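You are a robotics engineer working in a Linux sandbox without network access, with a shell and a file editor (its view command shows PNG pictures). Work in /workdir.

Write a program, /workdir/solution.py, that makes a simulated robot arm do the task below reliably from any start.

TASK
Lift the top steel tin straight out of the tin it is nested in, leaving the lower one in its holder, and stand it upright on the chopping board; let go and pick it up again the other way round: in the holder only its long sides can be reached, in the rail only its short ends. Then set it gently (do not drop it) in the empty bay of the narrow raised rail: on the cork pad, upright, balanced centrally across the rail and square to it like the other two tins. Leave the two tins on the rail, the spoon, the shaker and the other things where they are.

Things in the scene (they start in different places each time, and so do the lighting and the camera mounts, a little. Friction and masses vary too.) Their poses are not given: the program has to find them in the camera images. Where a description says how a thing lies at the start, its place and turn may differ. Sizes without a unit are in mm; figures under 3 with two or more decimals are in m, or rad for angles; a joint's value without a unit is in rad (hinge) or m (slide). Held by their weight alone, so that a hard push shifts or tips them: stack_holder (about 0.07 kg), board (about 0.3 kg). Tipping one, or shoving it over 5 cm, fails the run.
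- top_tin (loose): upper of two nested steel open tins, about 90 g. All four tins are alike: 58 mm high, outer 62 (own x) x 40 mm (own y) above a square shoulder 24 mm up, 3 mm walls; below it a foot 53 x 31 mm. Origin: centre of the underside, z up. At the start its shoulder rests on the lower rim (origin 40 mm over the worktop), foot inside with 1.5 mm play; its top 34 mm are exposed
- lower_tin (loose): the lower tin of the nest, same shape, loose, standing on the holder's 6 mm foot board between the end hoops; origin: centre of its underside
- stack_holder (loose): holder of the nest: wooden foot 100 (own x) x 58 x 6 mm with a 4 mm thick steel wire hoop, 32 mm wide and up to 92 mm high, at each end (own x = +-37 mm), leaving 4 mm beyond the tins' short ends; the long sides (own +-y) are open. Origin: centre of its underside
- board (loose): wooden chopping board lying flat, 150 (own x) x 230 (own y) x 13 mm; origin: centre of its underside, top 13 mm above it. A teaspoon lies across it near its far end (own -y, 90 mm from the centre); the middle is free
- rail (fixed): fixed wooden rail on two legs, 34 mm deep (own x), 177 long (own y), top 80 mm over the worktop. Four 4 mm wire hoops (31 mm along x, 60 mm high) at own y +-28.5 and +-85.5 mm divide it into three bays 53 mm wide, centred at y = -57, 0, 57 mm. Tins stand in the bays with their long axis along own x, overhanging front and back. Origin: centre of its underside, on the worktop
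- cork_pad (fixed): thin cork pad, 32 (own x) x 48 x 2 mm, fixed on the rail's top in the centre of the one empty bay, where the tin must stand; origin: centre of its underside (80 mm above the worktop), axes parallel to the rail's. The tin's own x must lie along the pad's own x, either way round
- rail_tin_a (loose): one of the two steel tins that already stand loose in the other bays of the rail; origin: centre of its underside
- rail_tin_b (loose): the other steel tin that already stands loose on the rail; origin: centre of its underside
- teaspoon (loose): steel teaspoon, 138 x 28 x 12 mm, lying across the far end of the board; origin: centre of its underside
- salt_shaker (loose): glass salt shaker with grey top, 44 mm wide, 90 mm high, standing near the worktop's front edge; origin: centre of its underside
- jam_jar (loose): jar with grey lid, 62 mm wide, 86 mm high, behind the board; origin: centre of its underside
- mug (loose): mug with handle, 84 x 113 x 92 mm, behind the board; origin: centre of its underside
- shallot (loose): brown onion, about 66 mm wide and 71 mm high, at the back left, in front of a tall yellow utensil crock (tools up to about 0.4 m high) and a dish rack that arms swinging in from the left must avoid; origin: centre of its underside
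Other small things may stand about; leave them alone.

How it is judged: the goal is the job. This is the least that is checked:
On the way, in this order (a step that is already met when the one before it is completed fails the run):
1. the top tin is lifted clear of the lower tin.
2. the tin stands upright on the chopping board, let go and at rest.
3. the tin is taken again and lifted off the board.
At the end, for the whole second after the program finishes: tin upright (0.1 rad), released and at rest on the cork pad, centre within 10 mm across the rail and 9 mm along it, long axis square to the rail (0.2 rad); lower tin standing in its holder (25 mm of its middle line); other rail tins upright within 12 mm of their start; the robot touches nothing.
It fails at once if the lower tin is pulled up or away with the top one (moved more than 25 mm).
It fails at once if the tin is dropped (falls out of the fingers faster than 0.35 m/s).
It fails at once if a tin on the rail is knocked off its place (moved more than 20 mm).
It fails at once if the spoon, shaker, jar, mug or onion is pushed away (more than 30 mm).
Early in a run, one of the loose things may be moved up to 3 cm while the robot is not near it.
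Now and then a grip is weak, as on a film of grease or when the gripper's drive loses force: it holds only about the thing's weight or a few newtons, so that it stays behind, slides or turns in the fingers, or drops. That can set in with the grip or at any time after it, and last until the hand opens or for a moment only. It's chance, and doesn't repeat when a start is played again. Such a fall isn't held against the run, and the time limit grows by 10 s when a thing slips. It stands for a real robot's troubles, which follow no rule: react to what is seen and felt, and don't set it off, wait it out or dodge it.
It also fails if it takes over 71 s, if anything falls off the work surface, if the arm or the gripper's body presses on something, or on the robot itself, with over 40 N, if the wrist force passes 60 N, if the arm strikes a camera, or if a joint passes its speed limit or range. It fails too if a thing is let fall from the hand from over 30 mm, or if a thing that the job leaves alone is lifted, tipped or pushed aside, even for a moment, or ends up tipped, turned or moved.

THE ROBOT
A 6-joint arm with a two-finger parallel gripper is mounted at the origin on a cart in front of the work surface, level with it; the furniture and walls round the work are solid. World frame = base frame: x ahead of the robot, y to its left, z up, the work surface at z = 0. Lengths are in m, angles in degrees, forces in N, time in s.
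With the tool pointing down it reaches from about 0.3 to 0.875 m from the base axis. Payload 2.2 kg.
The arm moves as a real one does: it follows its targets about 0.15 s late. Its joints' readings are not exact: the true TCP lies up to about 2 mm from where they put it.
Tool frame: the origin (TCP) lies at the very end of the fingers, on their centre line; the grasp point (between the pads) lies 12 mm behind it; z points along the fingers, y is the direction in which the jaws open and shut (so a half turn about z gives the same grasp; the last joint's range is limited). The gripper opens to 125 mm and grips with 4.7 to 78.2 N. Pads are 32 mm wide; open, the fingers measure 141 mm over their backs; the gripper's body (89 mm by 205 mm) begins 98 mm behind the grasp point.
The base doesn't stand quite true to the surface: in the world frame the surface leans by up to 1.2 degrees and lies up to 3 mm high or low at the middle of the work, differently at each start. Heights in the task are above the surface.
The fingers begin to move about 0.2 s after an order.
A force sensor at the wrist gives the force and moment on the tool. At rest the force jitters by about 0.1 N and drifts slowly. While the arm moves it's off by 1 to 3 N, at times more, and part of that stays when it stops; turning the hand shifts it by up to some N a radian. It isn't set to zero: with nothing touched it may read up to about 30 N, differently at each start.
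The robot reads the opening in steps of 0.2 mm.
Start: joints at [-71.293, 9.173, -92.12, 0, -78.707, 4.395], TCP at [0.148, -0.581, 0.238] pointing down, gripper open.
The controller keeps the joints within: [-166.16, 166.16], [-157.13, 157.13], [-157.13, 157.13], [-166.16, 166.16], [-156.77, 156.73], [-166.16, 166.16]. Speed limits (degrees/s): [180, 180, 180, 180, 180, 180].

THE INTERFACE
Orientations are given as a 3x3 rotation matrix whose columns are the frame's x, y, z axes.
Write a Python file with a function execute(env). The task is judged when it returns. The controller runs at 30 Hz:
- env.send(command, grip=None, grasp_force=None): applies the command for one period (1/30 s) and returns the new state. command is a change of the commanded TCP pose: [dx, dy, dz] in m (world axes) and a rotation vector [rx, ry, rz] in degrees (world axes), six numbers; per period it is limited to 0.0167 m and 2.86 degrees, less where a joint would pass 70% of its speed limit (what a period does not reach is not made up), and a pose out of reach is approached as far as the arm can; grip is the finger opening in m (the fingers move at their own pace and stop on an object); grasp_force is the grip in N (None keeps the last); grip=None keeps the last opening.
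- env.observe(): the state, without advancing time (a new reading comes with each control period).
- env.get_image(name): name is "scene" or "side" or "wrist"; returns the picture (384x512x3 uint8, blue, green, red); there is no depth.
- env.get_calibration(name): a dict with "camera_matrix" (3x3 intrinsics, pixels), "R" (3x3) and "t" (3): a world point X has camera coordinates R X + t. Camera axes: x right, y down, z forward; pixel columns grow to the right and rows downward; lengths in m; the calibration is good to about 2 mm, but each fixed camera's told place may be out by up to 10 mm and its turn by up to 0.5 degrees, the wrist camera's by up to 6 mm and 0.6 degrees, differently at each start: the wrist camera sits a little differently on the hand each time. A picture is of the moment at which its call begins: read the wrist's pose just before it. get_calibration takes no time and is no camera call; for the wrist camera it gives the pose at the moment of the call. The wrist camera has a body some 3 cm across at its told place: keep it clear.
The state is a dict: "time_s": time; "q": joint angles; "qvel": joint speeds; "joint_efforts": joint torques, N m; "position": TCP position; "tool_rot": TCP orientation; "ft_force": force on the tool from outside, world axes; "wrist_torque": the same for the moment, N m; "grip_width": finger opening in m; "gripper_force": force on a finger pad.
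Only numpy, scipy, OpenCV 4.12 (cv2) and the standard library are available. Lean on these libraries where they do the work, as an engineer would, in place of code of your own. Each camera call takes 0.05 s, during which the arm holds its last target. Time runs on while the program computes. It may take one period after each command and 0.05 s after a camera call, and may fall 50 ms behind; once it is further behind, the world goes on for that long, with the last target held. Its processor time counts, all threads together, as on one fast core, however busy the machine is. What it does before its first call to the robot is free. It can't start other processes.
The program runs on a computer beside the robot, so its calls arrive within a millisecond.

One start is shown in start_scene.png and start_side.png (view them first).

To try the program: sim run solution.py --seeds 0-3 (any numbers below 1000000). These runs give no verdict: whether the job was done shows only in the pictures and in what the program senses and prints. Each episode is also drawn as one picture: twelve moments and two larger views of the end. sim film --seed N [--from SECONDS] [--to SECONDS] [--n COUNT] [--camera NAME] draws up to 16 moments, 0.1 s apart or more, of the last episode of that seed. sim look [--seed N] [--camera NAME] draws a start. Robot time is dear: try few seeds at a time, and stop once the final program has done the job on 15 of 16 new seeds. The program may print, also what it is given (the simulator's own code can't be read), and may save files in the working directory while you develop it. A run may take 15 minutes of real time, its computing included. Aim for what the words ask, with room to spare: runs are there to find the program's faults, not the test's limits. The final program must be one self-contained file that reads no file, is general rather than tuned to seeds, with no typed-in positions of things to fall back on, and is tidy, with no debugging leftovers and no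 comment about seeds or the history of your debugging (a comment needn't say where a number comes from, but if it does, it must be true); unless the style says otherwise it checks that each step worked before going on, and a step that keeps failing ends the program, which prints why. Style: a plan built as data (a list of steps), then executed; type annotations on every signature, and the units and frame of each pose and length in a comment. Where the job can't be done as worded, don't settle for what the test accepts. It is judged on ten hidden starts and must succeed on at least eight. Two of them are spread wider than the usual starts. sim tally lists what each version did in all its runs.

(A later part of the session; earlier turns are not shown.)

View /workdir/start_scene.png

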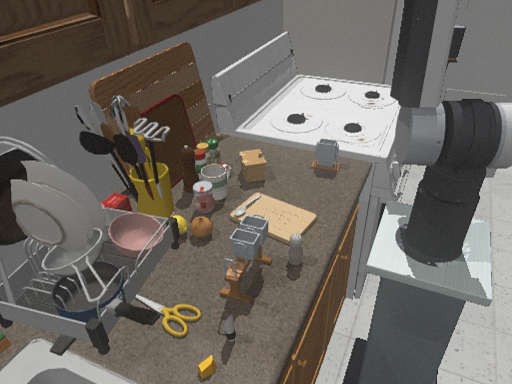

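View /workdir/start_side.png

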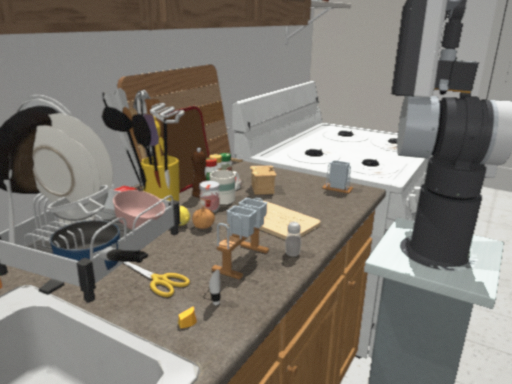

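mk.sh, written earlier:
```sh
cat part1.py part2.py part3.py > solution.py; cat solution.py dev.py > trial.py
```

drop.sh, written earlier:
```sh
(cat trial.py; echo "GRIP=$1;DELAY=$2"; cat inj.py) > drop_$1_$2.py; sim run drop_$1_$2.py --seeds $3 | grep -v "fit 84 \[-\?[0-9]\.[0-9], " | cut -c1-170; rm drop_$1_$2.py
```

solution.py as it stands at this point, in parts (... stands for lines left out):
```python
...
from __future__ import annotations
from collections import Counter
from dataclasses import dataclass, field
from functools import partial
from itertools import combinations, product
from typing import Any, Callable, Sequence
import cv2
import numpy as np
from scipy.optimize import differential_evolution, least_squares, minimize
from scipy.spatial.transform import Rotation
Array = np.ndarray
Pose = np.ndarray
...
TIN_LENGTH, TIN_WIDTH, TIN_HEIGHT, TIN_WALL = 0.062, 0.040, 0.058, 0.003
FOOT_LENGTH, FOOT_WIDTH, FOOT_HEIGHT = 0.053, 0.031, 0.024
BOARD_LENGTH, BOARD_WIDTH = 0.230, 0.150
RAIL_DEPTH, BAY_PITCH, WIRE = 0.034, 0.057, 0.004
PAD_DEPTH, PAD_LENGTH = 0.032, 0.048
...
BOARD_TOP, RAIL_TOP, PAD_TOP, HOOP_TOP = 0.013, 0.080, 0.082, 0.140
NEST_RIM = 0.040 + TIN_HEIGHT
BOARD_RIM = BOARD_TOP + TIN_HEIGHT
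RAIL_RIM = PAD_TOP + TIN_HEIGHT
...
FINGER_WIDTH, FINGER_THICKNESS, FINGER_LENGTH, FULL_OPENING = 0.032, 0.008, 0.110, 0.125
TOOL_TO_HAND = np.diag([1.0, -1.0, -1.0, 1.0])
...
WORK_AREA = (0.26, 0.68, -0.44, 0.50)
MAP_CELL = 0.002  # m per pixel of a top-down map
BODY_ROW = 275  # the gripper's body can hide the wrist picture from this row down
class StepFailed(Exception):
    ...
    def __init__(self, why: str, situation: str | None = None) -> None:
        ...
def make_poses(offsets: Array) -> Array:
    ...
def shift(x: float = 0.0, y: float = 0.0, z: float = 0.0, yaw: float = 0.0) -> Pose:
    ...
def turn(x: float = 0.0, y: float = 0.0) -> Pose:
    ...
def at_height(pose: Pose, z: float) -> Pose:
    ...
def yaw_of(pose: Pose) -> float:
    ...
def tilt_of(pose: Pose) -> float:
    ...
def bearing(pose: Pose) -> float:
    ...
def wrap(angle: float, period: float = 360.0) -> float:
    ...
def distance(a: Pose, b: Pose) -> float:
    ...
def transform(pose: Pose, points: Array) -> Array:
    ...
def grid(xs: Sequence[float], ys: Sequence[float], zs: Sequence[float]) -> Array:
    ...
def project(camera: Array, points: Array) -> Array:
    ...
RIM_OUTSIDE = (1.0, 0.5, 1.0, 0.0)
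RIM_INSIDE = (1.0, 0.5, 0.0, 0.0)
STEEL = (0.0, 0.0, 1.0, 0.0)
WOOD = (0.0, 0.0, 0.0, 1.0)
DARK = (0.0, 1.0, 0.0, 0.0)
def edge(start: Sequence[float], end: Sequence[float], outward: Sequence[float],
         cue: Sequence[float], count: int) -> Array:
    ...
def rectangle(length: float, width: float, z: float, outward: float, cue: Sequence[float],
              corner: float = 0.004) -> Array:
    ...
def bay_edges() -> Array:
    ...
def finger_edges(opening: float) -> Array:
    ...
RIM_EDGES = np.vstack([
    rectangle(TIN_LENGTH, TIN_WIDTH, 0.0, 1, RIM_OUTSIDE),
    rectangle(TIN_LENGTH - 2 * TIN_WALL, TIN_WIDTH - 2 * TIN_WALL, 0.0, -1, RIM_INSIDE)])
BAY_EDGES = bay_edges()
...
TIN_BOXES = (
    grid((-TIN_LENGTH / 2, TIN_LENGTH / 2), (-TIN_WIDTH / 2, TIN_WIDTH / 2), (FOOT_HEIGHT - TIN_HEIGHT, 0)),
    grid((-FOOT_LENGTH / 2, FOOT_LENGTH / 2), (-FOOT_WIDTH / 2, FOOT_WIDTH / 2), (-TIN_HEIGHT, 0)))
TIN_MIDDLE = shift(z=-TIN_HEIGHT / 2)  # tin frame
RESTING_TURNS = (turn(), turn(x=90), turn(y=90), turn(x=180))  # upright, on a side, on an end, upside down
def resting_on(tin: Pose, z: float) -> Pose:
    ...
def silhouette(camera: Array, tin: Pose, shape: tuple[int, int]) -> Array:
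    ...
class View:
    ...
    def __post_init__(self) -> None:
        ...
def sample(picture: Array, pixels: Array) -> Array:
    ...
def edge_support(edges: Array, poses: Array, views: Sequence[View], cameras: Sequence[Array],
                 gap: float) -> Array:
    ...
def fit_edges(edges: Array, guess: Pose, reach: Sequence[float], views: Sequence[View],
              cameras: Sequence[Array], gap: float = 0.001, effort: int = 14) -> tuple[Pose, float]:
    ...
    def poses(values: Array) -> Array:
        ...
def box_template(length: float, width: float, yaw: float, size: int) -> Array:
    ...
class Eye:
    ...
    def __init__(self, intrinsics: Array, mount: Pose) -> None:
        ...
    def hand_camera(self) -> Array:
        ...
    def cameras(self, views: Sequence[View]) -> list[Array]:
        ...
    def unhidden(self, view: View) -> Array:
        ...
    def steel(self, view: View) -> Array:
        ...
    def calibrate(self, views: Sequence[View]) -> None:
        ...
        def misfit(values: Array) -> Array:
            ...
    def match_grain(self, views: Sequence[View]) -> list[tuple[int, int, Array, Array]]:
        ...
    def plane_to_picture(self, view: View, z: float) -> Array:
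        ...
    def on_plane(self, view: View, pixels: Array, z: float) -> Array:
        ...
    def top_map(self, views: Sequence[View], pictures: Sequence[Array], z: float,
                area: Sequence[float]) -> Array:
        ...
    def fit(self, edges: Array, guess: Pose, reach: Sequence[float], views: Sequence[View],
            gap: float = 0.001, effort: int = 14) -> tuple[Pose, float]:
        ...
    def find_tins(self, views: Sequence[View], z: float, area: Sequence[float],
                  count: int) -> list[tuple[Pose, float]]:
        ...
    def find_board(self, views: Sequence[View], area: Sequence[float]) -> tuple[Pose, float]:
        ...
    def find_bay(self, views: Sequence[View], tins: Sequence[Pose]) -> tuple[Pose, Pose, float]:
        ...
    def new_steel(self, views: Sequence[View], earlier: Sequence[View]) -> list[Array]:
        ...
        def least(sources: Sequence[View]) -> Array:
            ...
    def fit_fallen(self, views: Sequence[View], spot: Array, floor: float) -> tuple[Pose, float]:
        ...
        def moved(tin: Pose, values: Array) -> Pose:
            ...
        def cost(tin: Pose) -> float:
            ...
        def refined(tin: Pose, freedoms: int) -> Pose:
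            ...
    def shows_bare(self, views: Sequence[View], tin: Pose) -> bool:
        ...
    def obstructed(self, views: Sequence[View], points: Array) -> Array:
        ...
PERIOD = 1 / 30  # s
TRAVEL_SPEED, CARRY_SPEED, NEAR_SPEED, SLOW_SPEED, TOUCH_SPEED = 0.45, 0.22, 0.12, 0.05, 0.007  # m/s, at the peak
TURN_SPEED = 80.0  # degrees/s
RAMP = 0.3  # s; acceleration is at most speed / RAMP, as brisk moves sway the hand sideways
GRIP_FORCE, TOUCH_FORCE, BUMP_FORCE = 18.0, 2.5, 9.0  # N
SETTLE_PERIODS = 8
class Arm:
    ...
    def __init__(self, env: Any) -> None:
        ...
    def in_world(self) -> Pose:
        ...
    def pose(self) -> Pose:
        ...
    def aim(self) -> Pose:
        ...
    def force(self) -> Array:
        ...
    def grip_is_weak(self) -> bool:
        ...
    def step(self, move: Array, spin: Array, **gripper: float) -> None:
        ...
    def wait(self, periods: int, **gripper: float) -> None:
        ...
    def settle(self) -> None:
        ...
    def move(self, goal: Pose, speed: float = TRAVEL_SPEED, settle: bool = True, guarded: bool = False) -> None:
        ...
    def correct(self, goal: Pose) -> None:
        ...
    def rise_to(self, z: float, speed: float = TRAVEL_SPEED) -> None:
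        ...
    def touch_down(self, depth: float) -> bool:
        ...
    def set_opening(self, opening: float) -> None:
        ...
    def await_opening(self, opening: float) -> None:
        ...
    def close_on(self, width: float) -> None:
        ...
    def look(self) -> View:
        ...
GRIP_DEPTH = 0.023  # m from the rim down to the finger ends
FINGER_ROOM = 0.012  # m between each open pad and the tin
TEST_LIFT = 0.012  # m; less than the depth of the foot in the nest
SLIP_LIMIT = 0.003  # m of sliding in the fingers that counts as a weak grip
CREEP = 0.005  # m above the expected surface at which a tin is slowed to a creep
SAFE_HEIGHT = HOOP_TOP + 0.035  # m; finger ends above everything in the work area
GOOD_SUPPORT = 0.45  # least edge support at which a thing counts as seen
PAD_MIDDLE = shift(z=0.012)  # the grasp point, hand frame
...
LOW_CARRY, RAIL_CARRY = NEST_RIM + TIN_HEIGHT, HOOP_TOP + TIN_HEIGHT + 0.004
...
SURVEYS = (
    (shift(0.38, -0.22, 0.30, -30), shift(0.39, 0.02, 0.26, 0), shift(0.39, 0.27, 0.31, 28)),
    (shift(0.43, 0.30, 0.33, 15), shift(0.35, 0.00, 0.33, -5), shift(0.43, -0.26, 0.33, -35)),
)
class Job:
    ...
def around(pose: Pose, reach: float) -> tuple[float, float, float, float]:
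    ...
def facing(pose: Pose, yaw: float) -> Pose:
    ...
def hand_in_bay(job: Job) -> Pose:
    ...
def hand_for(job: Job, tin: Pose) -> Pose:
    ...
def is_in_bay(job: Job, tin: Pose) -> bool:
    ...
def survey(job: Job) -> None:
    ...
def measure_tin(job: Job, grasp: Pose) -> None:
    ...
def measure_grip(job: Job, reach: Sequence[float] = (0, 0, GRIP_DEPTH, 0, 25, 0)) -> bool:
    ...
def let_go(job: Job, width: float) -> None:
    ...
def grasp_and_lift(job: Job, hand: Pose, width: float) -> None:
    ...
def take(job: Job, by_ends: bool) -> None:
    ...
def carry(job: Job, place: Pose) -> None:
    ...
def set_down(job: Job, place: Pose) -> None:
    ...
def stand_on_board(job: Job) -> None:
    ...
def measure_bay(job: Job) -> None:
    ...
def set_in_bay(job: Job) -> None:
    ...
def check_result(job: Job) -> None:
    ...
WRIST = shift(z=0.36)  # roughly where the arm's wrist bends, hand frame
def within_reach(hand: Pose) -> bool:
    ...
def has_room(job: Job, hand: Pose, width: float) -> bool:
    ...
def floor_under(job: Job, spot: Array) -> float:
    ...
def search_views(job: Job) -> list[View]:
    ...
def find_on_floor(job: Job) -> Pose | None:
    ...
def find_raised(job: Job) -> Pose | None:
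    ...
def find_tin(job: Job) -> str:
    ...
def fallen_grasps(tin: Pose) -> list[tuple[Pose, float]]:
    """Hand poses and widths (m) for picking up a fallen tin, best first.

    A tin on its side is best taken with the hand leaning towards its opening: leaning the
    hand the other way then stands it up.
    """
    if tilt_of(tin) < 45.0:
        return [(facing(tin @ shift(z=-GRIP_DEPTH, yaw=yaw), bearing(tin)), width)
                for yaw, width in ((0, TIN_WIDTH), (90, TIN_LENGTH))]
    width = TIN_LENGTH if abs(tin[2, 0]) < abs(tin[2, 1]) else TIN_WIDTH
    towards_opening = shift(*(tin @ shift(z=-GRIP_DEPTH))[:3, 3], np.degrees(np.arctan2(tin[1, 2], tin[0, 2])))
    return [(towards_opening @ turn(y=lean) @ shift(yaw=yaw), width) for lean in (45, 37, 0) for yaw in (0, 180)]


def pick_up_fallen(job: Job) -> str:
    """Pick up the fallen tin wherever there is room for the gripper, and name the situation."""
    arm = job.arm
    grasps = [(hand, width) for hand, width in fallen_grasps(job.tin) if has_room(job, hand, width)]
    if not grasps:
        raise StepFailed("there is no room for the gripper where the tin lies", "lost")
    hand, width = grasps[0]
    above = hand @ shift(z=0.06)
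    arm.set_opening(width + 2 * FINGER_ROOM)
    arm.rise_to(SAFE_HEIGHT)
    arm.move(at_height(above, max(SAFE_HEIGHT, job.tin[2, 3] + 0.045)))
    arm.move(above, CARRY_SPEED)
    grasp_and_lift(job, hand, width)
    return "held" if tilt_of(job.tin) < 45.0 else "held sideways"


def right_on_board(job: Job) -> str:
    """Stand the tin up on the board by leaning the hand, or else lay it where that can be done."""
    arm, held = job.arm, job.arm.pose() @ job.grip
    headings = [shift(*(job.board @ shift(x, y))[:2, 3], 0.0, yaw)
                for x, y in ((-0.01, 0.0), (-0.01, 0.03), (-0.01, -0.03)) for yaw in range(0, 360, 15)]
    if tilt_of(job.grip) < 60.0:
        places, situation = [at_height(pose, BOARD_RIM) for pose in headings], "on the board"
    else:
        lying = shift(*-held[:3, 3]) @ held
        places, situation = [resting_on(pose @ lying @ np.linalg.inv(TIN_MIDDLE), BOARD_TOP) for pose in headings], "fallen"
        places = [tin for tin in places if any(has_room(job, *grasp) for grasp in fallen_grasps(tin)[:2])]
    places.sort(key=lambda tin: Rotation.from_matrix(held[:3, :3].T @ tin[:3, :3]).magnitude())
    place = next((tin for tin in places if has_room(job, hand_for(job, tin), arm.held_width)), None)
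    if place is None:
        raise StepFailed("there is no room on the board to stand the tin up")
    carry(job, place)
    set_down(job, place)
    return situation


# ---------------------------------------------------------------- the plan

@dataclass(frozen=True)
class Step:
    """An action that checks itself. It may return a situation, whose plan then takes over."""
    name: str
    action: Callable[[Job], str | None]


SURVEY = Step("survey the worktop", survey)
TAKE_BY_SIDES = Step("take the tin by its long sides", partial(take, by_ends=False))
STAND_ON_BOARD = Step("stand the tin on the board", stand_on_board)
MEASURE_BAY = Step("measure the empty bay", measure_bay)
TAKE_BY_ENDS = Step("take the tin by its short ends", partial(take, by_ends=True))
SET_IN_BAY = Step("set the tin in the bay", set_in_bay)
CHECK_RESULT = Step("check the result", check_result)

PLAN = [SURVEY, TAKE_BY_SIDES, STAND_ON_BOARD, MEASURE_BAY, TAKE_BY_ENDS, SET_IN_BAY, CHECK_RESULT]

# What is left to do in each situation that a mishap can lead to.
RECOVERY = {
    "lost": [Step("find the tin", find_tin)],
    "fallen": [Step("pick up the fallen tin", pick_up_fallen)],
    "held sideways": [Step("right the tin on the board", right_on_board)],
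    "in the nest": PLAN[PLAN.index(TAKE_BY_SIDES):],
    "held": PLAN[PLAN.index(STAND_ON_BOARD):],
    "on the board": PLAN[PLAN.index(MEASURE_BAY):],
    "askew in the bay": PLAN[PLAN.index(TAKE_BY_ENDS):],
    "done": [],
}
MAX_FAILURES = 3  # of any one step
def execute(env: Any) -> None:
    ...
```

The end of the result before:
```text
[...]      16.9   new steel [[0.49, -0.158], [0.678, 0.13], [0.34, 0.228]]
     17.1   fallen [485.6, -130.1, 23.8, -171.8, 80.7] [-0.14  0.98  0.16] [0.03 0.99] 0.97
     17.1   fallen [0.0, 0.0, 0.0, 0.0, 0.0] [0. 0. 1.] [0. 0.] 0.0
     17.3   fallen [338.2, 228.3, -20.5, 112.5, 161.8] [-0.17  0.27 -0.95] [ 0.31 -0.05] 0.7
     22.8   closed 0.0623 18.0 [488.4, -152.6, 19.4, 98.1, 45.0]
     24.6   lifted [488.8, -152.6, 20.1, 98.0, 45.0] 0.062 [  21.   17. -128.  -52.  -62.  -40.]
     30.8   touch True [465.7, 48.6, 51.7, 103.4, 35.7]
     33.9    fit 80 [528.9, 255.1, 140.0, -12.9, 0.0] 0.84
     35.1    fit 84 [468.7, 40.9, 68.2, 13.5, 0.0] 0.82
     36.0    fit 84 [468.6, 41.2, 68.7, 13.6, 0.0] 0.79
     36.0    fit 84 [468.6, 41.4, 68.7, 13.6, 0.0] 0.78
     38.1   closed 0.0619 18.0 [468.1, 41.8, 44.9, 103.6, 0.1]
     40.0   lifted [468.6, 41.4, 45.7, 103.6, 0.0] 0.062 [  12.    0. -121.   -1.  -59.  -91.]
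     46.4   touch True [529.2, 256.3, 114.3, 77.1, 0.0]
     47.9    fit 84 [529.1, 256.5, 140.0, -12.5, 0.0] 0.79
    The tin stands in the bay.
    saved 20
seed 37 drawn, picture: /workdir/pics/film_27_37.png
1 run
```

```bash
cd /workdir; python3 - <<'E'
s=open('part3.py').read()
a=s.index("    if tilt_of(tin) < 45.0:\n        return [(facing");b=s.index("def pick_up_fallen")
s=s[:a]+'''    middle = tin @ shift(z=-GRIP_DEPTH)
    if tilt_of(tin) < 45.0:
        square = [(facing(middle @ shift(yaw=yaw), bearing(tin)), width) for yaw, width in ((0, TIN_WIDTH), (90, TIN_LENGTH))]
        # With the jaws near level, a tilted tin can also be taken from straight above.
        return square + [(shift(*middle[:3, 3], yaw_of(hand @ shift(yaw=90)) - 90), width)
                         for hand, width in square if abs(hand[2, 1]) < 0.2]
    width = TIN_LENGTH if abs(tin[2, 0]) < abs(tin[2, 1]) else TIN_WIDTH
    towards_opening = shift(*middle[:3, 3], yaw_of(tin @ turn(y=-90)))
    return [(towards_opening @ turn(y=lean) @ shift(yaw=yaw), width) for lean in (45, 37, 0) for yaw in (0, 180)]


'''+s[b:]
s=s.replace('''return "held" if tilt_of(job.tin) < 45.0 else "held sideways"''','''return "held" if tilt_of(job.grip) < 10.0 else "held askew"''').replace('"held sideways"','"held askew"')
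open('part3.py','w').write(s)
E
sh mk.sh; sh drop.sh 2 1.8 34 > a.txt; head -2 a.txt; sed -n '/DROP/,$p' a.txt; awk 'length>120' solution.py; sed -n '/the steps/,$p' solution.py
```

```text
seed 34: ran (65.15 s, 2.22 s of it while the program computed)
  peaks (forces smoothed over 0.04 s; joint_speed as a share of its limit): {'wrist_N': 5.97, 'joint_speed': 0.6}
     30.1 DROP [0.46  0.106 0.197]
    Could not set the tin in the bay: the tin slipped out of the fingers.
     33.5   new steel [[0.478, 0.156], [0.49, 0.292]]
     33.9   fallen [494.8, 161.3, 177.2, -15.7, 28.7] [ 0.41 -0.25  0.88] [-0.47  0.12] 0.78
     34.2   fallen [519.5, 276.7, 115.9, 80.1, 89.7] [ 1.   -0.01  0.01] [-1.    0.03] 0.59
     34.5    fit 84 [480.8, 212.5, 139.1, -9.6, 15.0] 0.44
     34.6    fit 84 [480.8, 212.3, 140.1, -9.8, 16.8] 0.38
     34.8    fit 84 [496.0, 162.4, 179.4, -17.1, 30.9] 0.77
     34.8    fit 84 [496.1, 162.3, 178.5, -17.2, 30.7] 0.73
     39.6   closed 0.04 18.0 [485.3, 165.6, 158.8, -17.3, 0.1]
     41.5   lifted [484.9, 165.9, 158.8, -17.3, 0.0] 0.04 [  24.   -1. -109.    0.  -72.   41.]
     47.1   touch True [441.6, -10.9, 50.0, -30.0, 24.1]
     51.1    fit 84 [436.4, -10.3, 70.6, -29.0, 0.0] 0.77
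     52.0    fit 84 [436.5, -10.2, 70.2, -28.9, 0.0] 0.75
     52.0    fit 84 [436.7, -10.3, 70.2, -29.4, 0.0] 0.77
     54.1   closed 0.0619 18.0 [436.6, -9.9, 46.5, 60.6, 0.0]
     56.0   lifted [436.7, -10.3, 47.2, 60.6, 0.0] 0.062 [   4.   -4. -125.    0.  -59.  -56.]
     62.3   touch True [485.7, 220.9, 115.9, 84.5, 0.0]
     63.8    fit 84 [485.5, 220.8, 140.0, -6.1, 0.0] 0.76
    The tin stands in the bay.
    saved 23
seed 34 drawn, picture: /workdir/pics/film_30_34.png
1 run
            scores.append(cv2.filter2D(rim_map, -1, ring / ring.sum()) + cv2.filter2D(steel_map, -1, whole / whole.sum()))
            score = cv2.filter2D(pale_map, -1, (board - around) / (board + around).sum(), borderType=cv2.BORDER_CONSTANT)
                share = max(self.top_map([view], [picture], PAD_TOP, (x - 0.014, x + 0.014, y - 0.014, y + 0.014)).mean()
            return moved(tin, minimize(lambda v: cost(moved(tin, v)), simplex[0], method="Nelder-Mead", options=options).x)
            turned = [resting_on(shift(*spot, 0.0, yaw) @ rest @ np.linalg.inv(TIN_MIDDLE), floor) for yaw in range(0, 90, 15)]
        return any(cv2.mean((1.0 - self.steel(view)) * self.unhidden(view), silhouette(camera, tin, view.light.shape))[0] > 0.6
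        square = [(facing(middle @ shift(yaw=yaw), bearing(tin)), width) for yaw, width in ((0, TIN_WIDTH), (90, TIN_LENGTH))]
        places, situation = [resting_on(pose @ lying @ np.linalg.inv(TIN_MIDDLE), BOARD_TOP) for pose in headings], "fallen"
# ---------------------------------------------------------------- the steps

GRIP_DEPTH = 0.023  # m from the rim down to the finger ends
FINGER_ROOM = 0.012  # m between each open pad and the tin
TEST_LIFT = 0.012  # m; less than the depth of the foot in the nest
SLIP_LIMIT = 0.003  # m of sliding in the fingers that counts as a weak grip
CREEP = 0.005  # m above the expected surface at which a tin is slowed to a creep
SAFE_HEIGHT = HOOP_TOP + 0.035  # m; finger ends above everything in the work area
GOOD_SUPPORT = 0.45  # least edge support at which a thing counts as seen
PAD_MIDDLE = shift(z=0.012)  # the grasp point, hand frame

# Heights of the finger ends (m) at which a carried tin clears the holder and the rail,
# even if it has slid to the very end of the fingers.
LOW_CARRY, RAIL_CARRY = NEST_RIM + TIN_HEIGHT, HOOP_TOP + TIN_HEIGHT + 0.004

# Hand poses from which the work area is surveyed (x, y, z in m, yaw in degrees), and others
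# for a second try. Their different yaws are what reveals the camera's mount.
SURVEYS = (
    (shift(0.38, -0.22, 0.30, -30), shift(0.39, 0.02, 0.26, 0), shift(0.39, 0.27, 0.31, 28)),
    (shift(0.43, 0.30, 0.33, 15), shift(0.35, 0.00, 0.33, -5), shift(0.43, -0.26, 0.33, -35)),
)


@dataclass
class Job:
    """The robot and what it knows. Poses are in the worktop frame, except grip."""
    arm: Arm
    survey: list[View] = field(default_factory=list)
    search: list[View] = field(default_factory=list)  # of the latest search for the tin
    board: Pose | None = None  # middle of the board's top, x along it
    nest: Pose | None = None  # the top tin while it sits in the nest
    rail: Pose | None = None  # the rail's middle bay
    bay: Pose | None = None  # the empty bay
    bay_measured: bool = False
    tin: Pose | None = None  # the top tin, where it last rested
    grip: Pose | None = None  # the held tin, hand frame
    searches: int = 0  # searches for the tin that have failed in a row


def around(pose: Pose, reach: float) -> tuple[float, float, float, float]:
    """The square area that extends reach (m) from a pose."""
    x, y = pose[:2, 3]
    return x - reach, x + reach, y - reach, y + reach


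def facing(pose: Pose, yaw: float) -> Pose:
    """The pose, or the pose half turned, whichever heads nearer to yaw (degrees)."""
    return pose if abs(wrap(yaw_of(pose) - yaw)) <= 90 else pose @ shift(yaw=180)


def hand_in_bay(job: Job) -> Pose:
    """The hand pose that holds a tin standing in the bay by its short ends."""
    return facing(job.bay @ shift(z=-GRIP_DEPTH, yaw=90), bearing(job.bay))


def hand_for(job: Job, tin: Pose) -> Pose:
    """The hand pose that puts the held tin at this pose; a tilt within the noise is not followed."""
    grip = job.grip
    if tilt_of(grip) < 4.0:
        grip = shift(*grip[:3, 3], yaw_of(grip))
    return tin @ np.linalg.inv(grip)


def is_in_bay(job: Job, tin: Pose) -> bool:
    """Whether a tin stands well centred in the bay and square to it."""
    error = np.linalg.inv(job.bay) @ tin
    centred = np.all(abs(error[:3, 3]) < (0.004, 0.004, 0.006))
    return bool(centred and abs(wrap(yaw_of(error), 180.0)) < 5.0 and tilt_of(error) < 5.0)


def survey(job: Job) -> None:
    """Look over the work area, calibrate, and find the rail, the nest and the board."""
    arm, eye, views = job.arm, job.arm.eye, []
    for pose in SURVEYS[bool(job.survey)]:
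        arm.move(pose)
        views.append(arm.look())
    job.survey += views
    eye.calibrate(job.survey)
    on_rail = [tin for tin, support in eye.find_tins(job.survey, RAIL_RIM, WORK_AREA, 4) if support > GOOD_SUPPORT]
    job.bay, job.rail, cork = eye.find_bay(job.survey, on_rail)
    if cork < 0.5:
        raise StepFailed("no rail with an empty bay was found")
    nests = [tin for tin, support in eye.find_tins(views, NEST_RIM, WORK_AREA, 4)
             if support > GOOD_SUPPORT and distance(tin, job.rail) > 2 * BAY_PITCH]
    if not nests:
        raise StepFailed("the nested tins were not found")
    job.board, match = eye.find_board(views, WORK_AREA)
    if match < 0.5:
        raise StepFailed("the chopping board was not found")
    job.tin = job.nest = at_height(nests[0], NEST_RIM)


def measure_tin(job: Job, grasp: Pose) -> None:
    """Measure the standing tin from two close views, ending above it. grasp: hand in the tin frame."""
    arm, eye, rim = job.arm, job.arm.eye, job.tin[2, 3]
    arm.rise_to(SAFE_HEIGHT)
    arm.move(at_height(job.tin @ grasp @ shift(x=-0.05), SAFE_HEIGHT))
    views = [arm.look()]
    found = [tin for tin, support in eye.find_tins(views, rim, around(job.tin, 0.08), 3)
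             if support > GOOD_SUPPORT and distance(tin, job.tin) < 0.045]
    if not found:
        raise StepFailed("the tin is not where it was expected", "lost")
    tin = facing(at_height(found[0], rim), yaw_of(job.tin))
    arm.move(at_height(tin @ grasp, rim + 0.035))
    views.append(arm.look())
    tin, _ = eye.fit(RIM_EDGES, tin, (0.003, 0.003, 0.004, 0, 0, 4), views)
    tin, support = eye.fit(RIM_EDGES, tin, (0.003, 0.003, 0, 0, 0, 2), views[1:])
    if support < GOOD_SUPPORT:
        raise StepFailed("the tin's rim cannot be made out from close by", "lost")
    job.tin = tin


def measure_grip(job: Job, reach: Sequence[float] = (0, 0, GRIP_DEPTH, 0, 25, 0)) -> bool:
    """See how the tin sits in the fingers, and tell whether its rim was seen.

    reach is as for fit_edges, about the grasp point; by default the tin may have slid and swung.
    """
    tin, edges = np.linalg.inv(PAD_MIDDLE) @ job.grip, RIM_EDGES.copy()
    edges[:, :3], edges[:, 3:6] = transform(tin, edges[:, :3]), edges[:, 3:6] @ tin[:3, :3].T
    pad, support = fit_edges(edges, PAD_MIDDLE, reach, [job.arm.look()], [job.arm.eye.hand_camera()], effort=30)
    if support > GOOD_SUPPORT:
        job.grip = pad @ tin
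    return support > GOOD_SUPPORT


def let_go(job: Job, width: float) -> None:
    """Open the fingers from a tin of this width (m) and rise clear of it."""
    job.grip = None
    job.arm.await_opening(width + 2 * FINGER_ROOM)
    job.arm.move(shift(z=GRIP_DEPTH + 0.035) @ job.arm.pose(), 1.5 * NEAR_SPEED)


def grasp_and_lift(job: Job, hand: Pose, width: float) -> None:
    """From above, grip the tin across this width (m), prove the grip with a small lift, and lift on."""
    arm, standing = job.arm, tilt_of(job.tin) < 45.0
    arm.move(hand @ shift(z=GRIP_DEPTH + 0.008), NEAR_SPEED, settle=False, guarded=not standing)
    arm.move(hand, NEAR_SPEED, guarded=True)
    try:
        arm.close_on(width)
        job.grip = np.linalg.inv(hand) @ job.tin
        if standing:
            measure_grip(job, (0.004, 0.003, 0, 0, 3, 0))
        seated = job.grip
        arm.move(hand @ shift(z=TEST_LIFT), SLOW_SPEED)
        unseen = standing and not measure_grip(job)
        slide = seated[2, 3] - job.grip[2, 3]
        if unseen or arm.grip_is_weak() or slide > SLIP_LIMIT:
            if standing and not unseen:
                arm.move(hand @ shift(z=min(slide + 0.003, TEST_LIFT)), SLOW_SPEED)
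            arm.touch_down(max(arm.pose()[2, 3] - hand[2, 3] - slide + 0.001, 0.0))
            raise StepFailed("the grip is weak: the tin does not come along firmly")
        arm.move(hand @ shift(z=FOOT_HEIGHT + 0.006), SLOW_SPEED, settle=False)
    except StepFailed:
        let_go(job, width)
        raise


def take(job: Job, by_ends: bool) -> None:
    """Pick up the standing tin by its short ends or by its long sides."""
    width = TIN_LENGTH if by_ends else TIN_WIDTH
    grasp = shift(z=-GRIP_DEPTH, yaw=90 * by_ends)  # hand in the tin frame
    heading = yaw_of(hand_in_bay(job)) if by_ends else bearing(job.tin)
    hand = facing(job.tin @ grasp, heading)
    if not within_reach(hand):
        hand = facing(hand, bearing(hand))
    job.tin = hand @ np.linalg.inv(grasp)
    job.arm.set_opening(width + 2 * FINGER_ROOM)
    measure_tin(job, grasp)
    if distance(job.tin, job.nest) < 0.045 and not by_ends:
        job.nest = job.tin
    grasp_and_lift(job, job.tin @ grasp, width)


def carry(job: Job, place: Pose) -> None:
    """Lift the tin straight up and bring it above the place (a tin pose), clear of all between."""
    arm = job.arm
    path = np.linspace(arm.pose()[:2, 3], place[:2, 3], 20)
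    near_rail = np.linalg.norm(path - job.rail[:2, 3], axis=1).min() < 1.5 * BAY_PITCH + TIN_LENGTH
    height = max(RAIL_CARRY if near_rail else LOW_CARRY, job.tin[2, 3] + 0.04)
    arm.rise_to(height, CARRY_SPEED)
    arm.move(at_height(hand_for(job, place), height), CARRY_SPEED)


def set_down(job: Job, place: Pose) -> None:
    """Lower the tin from above the place (a tin pose) until it rests, and let go."""
    arm, width, in_view = job.arm, job.arm.held_width, tilt_of(job.grip) < 30.0
    creep = CREEP if in_view else 2 * CREEP
    arm.correct(at_height(hand_for(job, place), arm.pose()[2, 3]))
    arm.move(hand_for(job, shift(z=0.025) @ place), 1.5 * NEAR_SPEED, guarded=True)
    if in_view:
        measure_grip(job)
    arm.move(hand_for(job, shift(z=creep) @ place), SLOW_SPEED, guarded=True)
    if not arm.touch_down(2 * creep):
        earlier = job.grip  # a weak grip lets the surface push the tin up with hardly any force
        if not (in_view and measure_grip(job) and job.grip[2, 3] - earlier[2, 3] > SLIP_LIMIT / 2):
            raise StepFailed("the tin found nothing to rest on")
    job.tin = place
    let_go(job, width)


def stand_on_board(job: Job) -> None:
    """Stand the held tin in the free middle of the board."""
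    arm = job.arm
    heading = yaw_of(arm.pose() @ job.grip)
    spot = shift(x=-0.01, z=TIN_HEIGHT)  # board frame, a little away from the spoon
    carry(job, facing(job.board @ spot, heading))
    board, match = arm.eye.find_board([arm.look()], around(job.board, 0.17))
    if match > 0.3 and 0.012 < distance(board, job.board) < 0.05:
        job.board = board
    measure_grip(job)
    set_down(job, facing(job.board @ spot, heading))


def measure_bay(job: Job) -> None:
    """Measure the empty bay with the camera straight above it, unless that has been done."""
    arm = job.arm
    if job.bay_measured:
        return
    arm.rise_to(SAFE_HEIGHT)
    arm.move(at_height(hand_in_bay(job) @ shift(*-arm.eye.mount[:2, 3]), SAFE_HEIGHT + 0.005))
    bay, support = arm.eye.fit(BAY_EDGES, job.bay, (0.008, 0.008, 0, 0, 0, 8), [arm.look()], effort=25)
    if support < GOOD_SUPPORT:
        raise StepFailed("the empty bay cannot be made out from close by")
    job.bay, job.bay_measured = bay, True


def set_in_bay(job: Job) -> None:
    """Stand the held tin on the cork pad; if that cannot be done safely, ask for a fresh grip."""
    place = facing(job.bay, yaw_of(hand_in_bay(job) @ job.grip))
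    carry(job, place)
    if not measure_grip(job) or tilt_of(job.grip) > 12.0:
        raise StepFailed("the tin has turned in the fingers", "held")
    try:
        set_down(job, place)
    except StepFailed as failure:
        job.bay_measured = False
        raise StepFailed(str(failure), failure.situation or "held") from failure


def check_result(job: Job) -> None:
    """See from just above that the tin stands properly in the bay."""
    tin, support = job.arm.eye.fit(RIM_EDGES, job.tin, (0.008, 0.008, 0, 0, 0, 10), [job.arm.look()])
    if support < GOOD_SUPPORT or not is_in_bay(job, tin):
        raise StepFailed("the tin does not stand properly in the bay", "lost")


# ---------------------------------------------------------------- after a fall

WRIST = shift(z=0.36)  # roughly where the arm's wrist bends, hand frame


def within_reach(hand: Pose) -> bool:
    """Whether the wrist stays off the base and the clutter at the back, and the last joint in range."""
    wrist = hand @ WRIST
    return bool(np.hypot(*wrist[:2, 3]) > 0.29 and wrist[0, 3] < 0.63
                and abs(wrap(yaw_of(hand) - bearing(wrist))) < 140.0)


def has_room(job: Job, hand: Pose, width: float) -> bool:
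    """Whether the gripper, open for this width (m), fits at this pose.

    Only the rail and the clutter at the back stand higher than the nest.
    """
    y = width / 2 + FINGER_ROOM + FINGER_THICKNESS
    fingers = grid((-0.016, 0.0, 0.016), (-y, y), np.linspace(0.005, 0.09, 5))
    body = grid((-0.045, 0.0, 0.045), np.linspace(-0.105, 0.105, 9), (FINGER_LENGTH - 0.005, 0.135, 0.165))
    camera = grid((-0.02, 0.02), (-0.02, 0.02), (-0.02,)) + job.arm.eye.mount[:3, 3]
    points = transform(hand, np.vstack([fingers, body, camera]))
    x, y, z = transform(np.linalg.inv(job.rail), points).T
    on_rail = (abs(x) < TIN_LENGTH / 2 + 0.01) & (abs(y) < 1.5 * BAY_PITCH + 0.01) & (z < 0.005)
    low = (points[:, 2] < NEST_RIM + 0.005) | (points[:, 0] > WORK_AREA[1])
    obstructed = job.arm.eye.obstructed(job.survey + job.search, points) & low
    return within_reach(hand) and not on_rail.any() and not obstructed.any()


def floor_under(job: Job, spot: Array) -> float:
    """Height (m) of the board or the worktop at x, y (m)."""
    x, y, _ = abs(transform(np.linalg.inv(job.board), np.r_[spot, 0.0]))
    return BOARD_TOP if x < BOARD_LENGTH / 2 and y < BOARD_WIDTH / 2 else 0.0


def search_views(job: Job) -> list[View]:
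    """Three views round the place where the tin was last, or of the whole work area if that has failed."""
    arm = job.arm
    if job.grip is not None:
        job.tin, job.grip = arm.pose() @ job.grip, None
    arm.set_opening(FULL_OPENING)
    arm.rise_to(SAFE_HEIGHT)
    last = shift(*job.tin[:2, 3], 0.23, yaw_of(arm.aim()))
    nearby = [last @ shift(x, y) for x, y in ((-0.02, 0.0), (-0.10, -0.08), (-0.10, 0.08))]
    nearby = [shift(x=np.clip(pose[0, 3], 0.33, 0.55) - pose[0, 3]) @ pose for pose in nearby]
    views = []
    for pose in SURVEYS[job.searches % 2] if job.searches else nearby:
        arm.move(pose)
        views.append(arm.look())
    return views


def find_on_floor(job: Job) -> Pose | None:
    """The tin, if the search's views show it on the worktop or the board with its sides to be gripped."""
    eye = job.arm.eye
    fits = [eye.fit_fallen(job.search, spot, floor_under(job, spot)) for spot in eye.new_steel(job.search, job.survey)]
    for tin, match in sorted(fits, key=lambda fit: -fit[1]):
        underside = tin[2, 3] - resting_on(tin, 0.0)[2, 3]
        newcomer = eye.shows_bare(job.survey, tin) and distance(tin @ TIN_MIDDLE, job.nest) > TIN_WIDTH
        if match > 0.8 and underside < BOARD_TOP + 0.012 and newcomer and tilt_of(tin) < 125.0:
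            level = shift(*tin[:2, 3], floor_under(job, tin[:2, 3]) + TIN_HEIGHT, yaw_of(tin))
            return level if tilt_of(tin) < 7.0 else tin
    return None


def find_raised(job: Job) -> Pose | None:
    """The tin, if the search's views show its rim in or on the nest or the rail, near where it fell."""
    eye = job.arm.eye
    seated, perched = (0.012, 0.012, 0.016, 15, 15, 12), (0.025, 0.025, 0.02, 35, 35, 20)
    places = [(job.nest @ shift(z=0.011), seated), (job.bay @ shift(z=0.011), seated),
              (job.nest @ shift(z=0.03), perched)]
    places += [(job.rail @ shift(y=i * BAY_PITCH, z=0.045), perched) for i in (-1, 0, 1)]
    for place, reach in places:
        if distance(place, job.tin) < 0.1:
            tin, _ = eye.fit(RIM_EDGES, place, reach, job.search, gap=0.0016, effort=50)
            tin, support = eye.fit(RIM_EDGES, tin, (0.003, 0.003, 0.004, 6, 6, 4), job.search)
            if support > 0.6:
                return shift(*tin[:3, 3], yaw_of(tin)) if tilt_of(tin) < 5.0 else tin
    return None


def find_tin(job: Job) -> str:
    """Find the tin again, and name the situation."""
    job.search = search_views(job)
    job.searches += 1
    tin = find_on_floor(job)
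    tin = find_raised(job) if tin is None else tin
    if tin is None:
        raise StepFailed("the tin is nowhere to be seen, or lies upside down")
    job.tin, job.searches = tin, 0
    if is_in_bay(job, tin):
        return "done"
    if distance(tin, job.nest) < 0.02 and tilt_of(tin) < 5.0:
        return "in the nest"
    if distance(tin, job.bay) < 0.02 and tilt_of(tin) < 5.0 and tin[2, 3] < RAIL_RIM + 0.01:
        return "askew in the bay"
    x, y, _ = abs(transform(np.linalg.inv(job.board), tin[:3, 3]))
    well_on_board = tilt_of(tin) < 5.0 and x < BOARD_LENGTH / 2 - 0.05 and y < BOARD_WIDTH / 2 - 0.03
    return "on the board" if well_on_board and has_room(job, *fallen_grasps(tin)[1]) else "fallen"


def fallen_grasps(tin: Pose) -> list[tuple[Pose, float]]:
    """Hand poses and widths (m) for picking up a fallen tin, best first.

    A tin on its side is best taken with the hand leaning towards its opening: leaning the
    hand the other way then stands it up.
    """
    middle = tin @ shift(z=-GRIP_DEPTH)
    if tilt_of(tin) < 45.0:
        square = [(facing(middle @ shift(yaw=yaw), bearing(tin)), width) for yaw, width in ((0, TIN_WIDTH), (90, TIN_LENGTH))]
        # With the jaws near level, a tilted tin can also be taken from straight above.
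        return square + [(shift(*middle[:3, 3], yaw_of(hand @ shift(yaw=90)) - 90), width)
                         for hand, width in square if abs(hand[2, 1]) < 0.2]
    width = TIN_LENGTH if abs(tin[2, 0]) < abs(tin[2, 1]) else TIN_WIDTH
    towards_opening = shift(*middle[:3, 3], yaw_of(tin @ turn(y=-90)))
    return [(towards_opening @ turn(y=lean) @ shift(yaw=yaw), width) for lean in (45, 37, 0) for yaw in (0, 180)]


def pick_up_fallen(job: Job) -> str:
    """Pick up the fallen tin wherever there is room for the gripper, and name the situation."""
    arm = job.arm
    grasps = [(hand, width) for hand, width in fallen_grasps(job.tin) if has_room(job, hand, width)]
    if not grasps:
        raise StepFailed("there is no room for the gripper where the tin lies", "lost")
    hand, width = grasps[0]
    above = hand @ shift(z=0.06)
    arm.set_opening(width + 2 * FINGER_ROOM)
    arm.rise_to(SAFE_HEIGHT)
    arm.move(at_height(above, max(SAFE_HEIGHT, job.tin[2, 3] + 0.045)))
    arm.move(above, CARRY_SPEED)
    grasp_and_lift(job, hand, width)
    return "held" if tilt_of(job.grip) < 10.0 else "held askew"


def right_on_board(job: Job) -> str:
    """Stand the tin up on the board by leaning the hand, or else lay it where that can be done."""
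    arm, held = job.arm, job.arm.pose() @ job.grip
    headings = [shift(*(job.board @ shift(x, y))[:2, 3], 0.0, yaw)
                for x, y in ((-0.01, 0.0), (-0.01, 0.03), (-0.01, -0.03)) for yaw in range(0, 360, 15)]
    if tilt_of(job.grip) < 60.0:
        places, situation = [at_height(pose, BOARD_RIM) for pose in headings], "on the board"
    else:
        lying = shift(*-held[:3, 3]) @ held
        places, situation = [resting_on(pose @ lying @ np.linalg.inv(TIN_MIDDLE), BOARD_TOP) for pose in headings], "fallen"
        places = [tin for tin in places if any(has_room(job, *grasp) for grasp in fallen_grasps(tin)[:2])]
    places.sort(key=lambda tin: Rotation.from_matrix(held[:3, :3].T @ tin[:3, :3]).magnitude())
    place = next((tin for tin in places if has_room(job, hand_for(job, tin), arm.held_width)), None)
    if place is None:
        raise StepFailed("there is no room on the board to stand the tin up")
    carry(job, place)
    set_down(job, place)
    return situation


# ---------------------------------------------------------------- the plan

@dataclass(frozen=True)
class Step:
    """An action that checks itself. It may return a situation, whose plan then takes over."""
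    name: str
    action: Callable[[Job], str | None]


SURVEY = Step("survey the worktop", survey)
TAKE_BY_SIDES = Step("take the tin by its long sides", partial(take, by_ends=False))
STAND_ON_BOARD = Step("stand the tin on the board", stand_on_board)
MEASURE_BAY = Step("measure the empty bay", measure_bay)
TAKE_BY_ENDS = Step("take the tin by its short ends", partial(take, by_ends=True))
SET_IN_BAY = Step("set the tin in the bay", set_in_bay)
CHECK_RESULT = Step("check the result", check_result)

PLAN = [SURVEY, TAKE_BY_SIDES, STAND_ON_BOARD, MEASURE_BAY, TAKE_BY_ENDS, SET_IN_BAY, CHECK_RESULT]

# What is left to do in each situation that a mishap can lead to.
RECOVERY = {
    "lost": [Step("find the tin", find_tin)],
    "fallen": [Step("pick up the fallen tin", pick_up_fallen)],
    "held askew": [Step("right the tin on the board", right_on_board)],
    "in the nest": PLAN[PLAN.index(TAKE_BY_SIDES):],
    "held": PLAN[PLAN.index(STAND_ON_BOARD):],
    "on the board": PLAN[PLAN.index(MEASURE_BAY):],
    "askew in the bay": PLAN[PLAN.index(TAKE_BY_ENDS):],
    "done": [],
}
MAX_FAILURES = 3  # of any one step


def execute(env: Any) -> None:
    """Work through the plan, changing to a recovery plan when a step calls for one."""
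    cv2.setNumThreads(1)
    job, steps, failures = Job(Arm(env)), list(PLAN), Counter()
    while steps:
        step = steps[0]
        try:
            situation, steps = step.action(job), steps[1:]
        except StepFailed as failure:
            failures[step.name] += 1
            print(f"Could not {step.name}: {failure}.")
            if failures[step.name] == MAX_FAILURES:
                print(f"Giving up: that step has failed {MAX_FAILURES} times.")
                return
            situation = failure.situation
        if situation:
            steps = list(RECOVERY[situation])
    print("The tin stands in the bay.")
```

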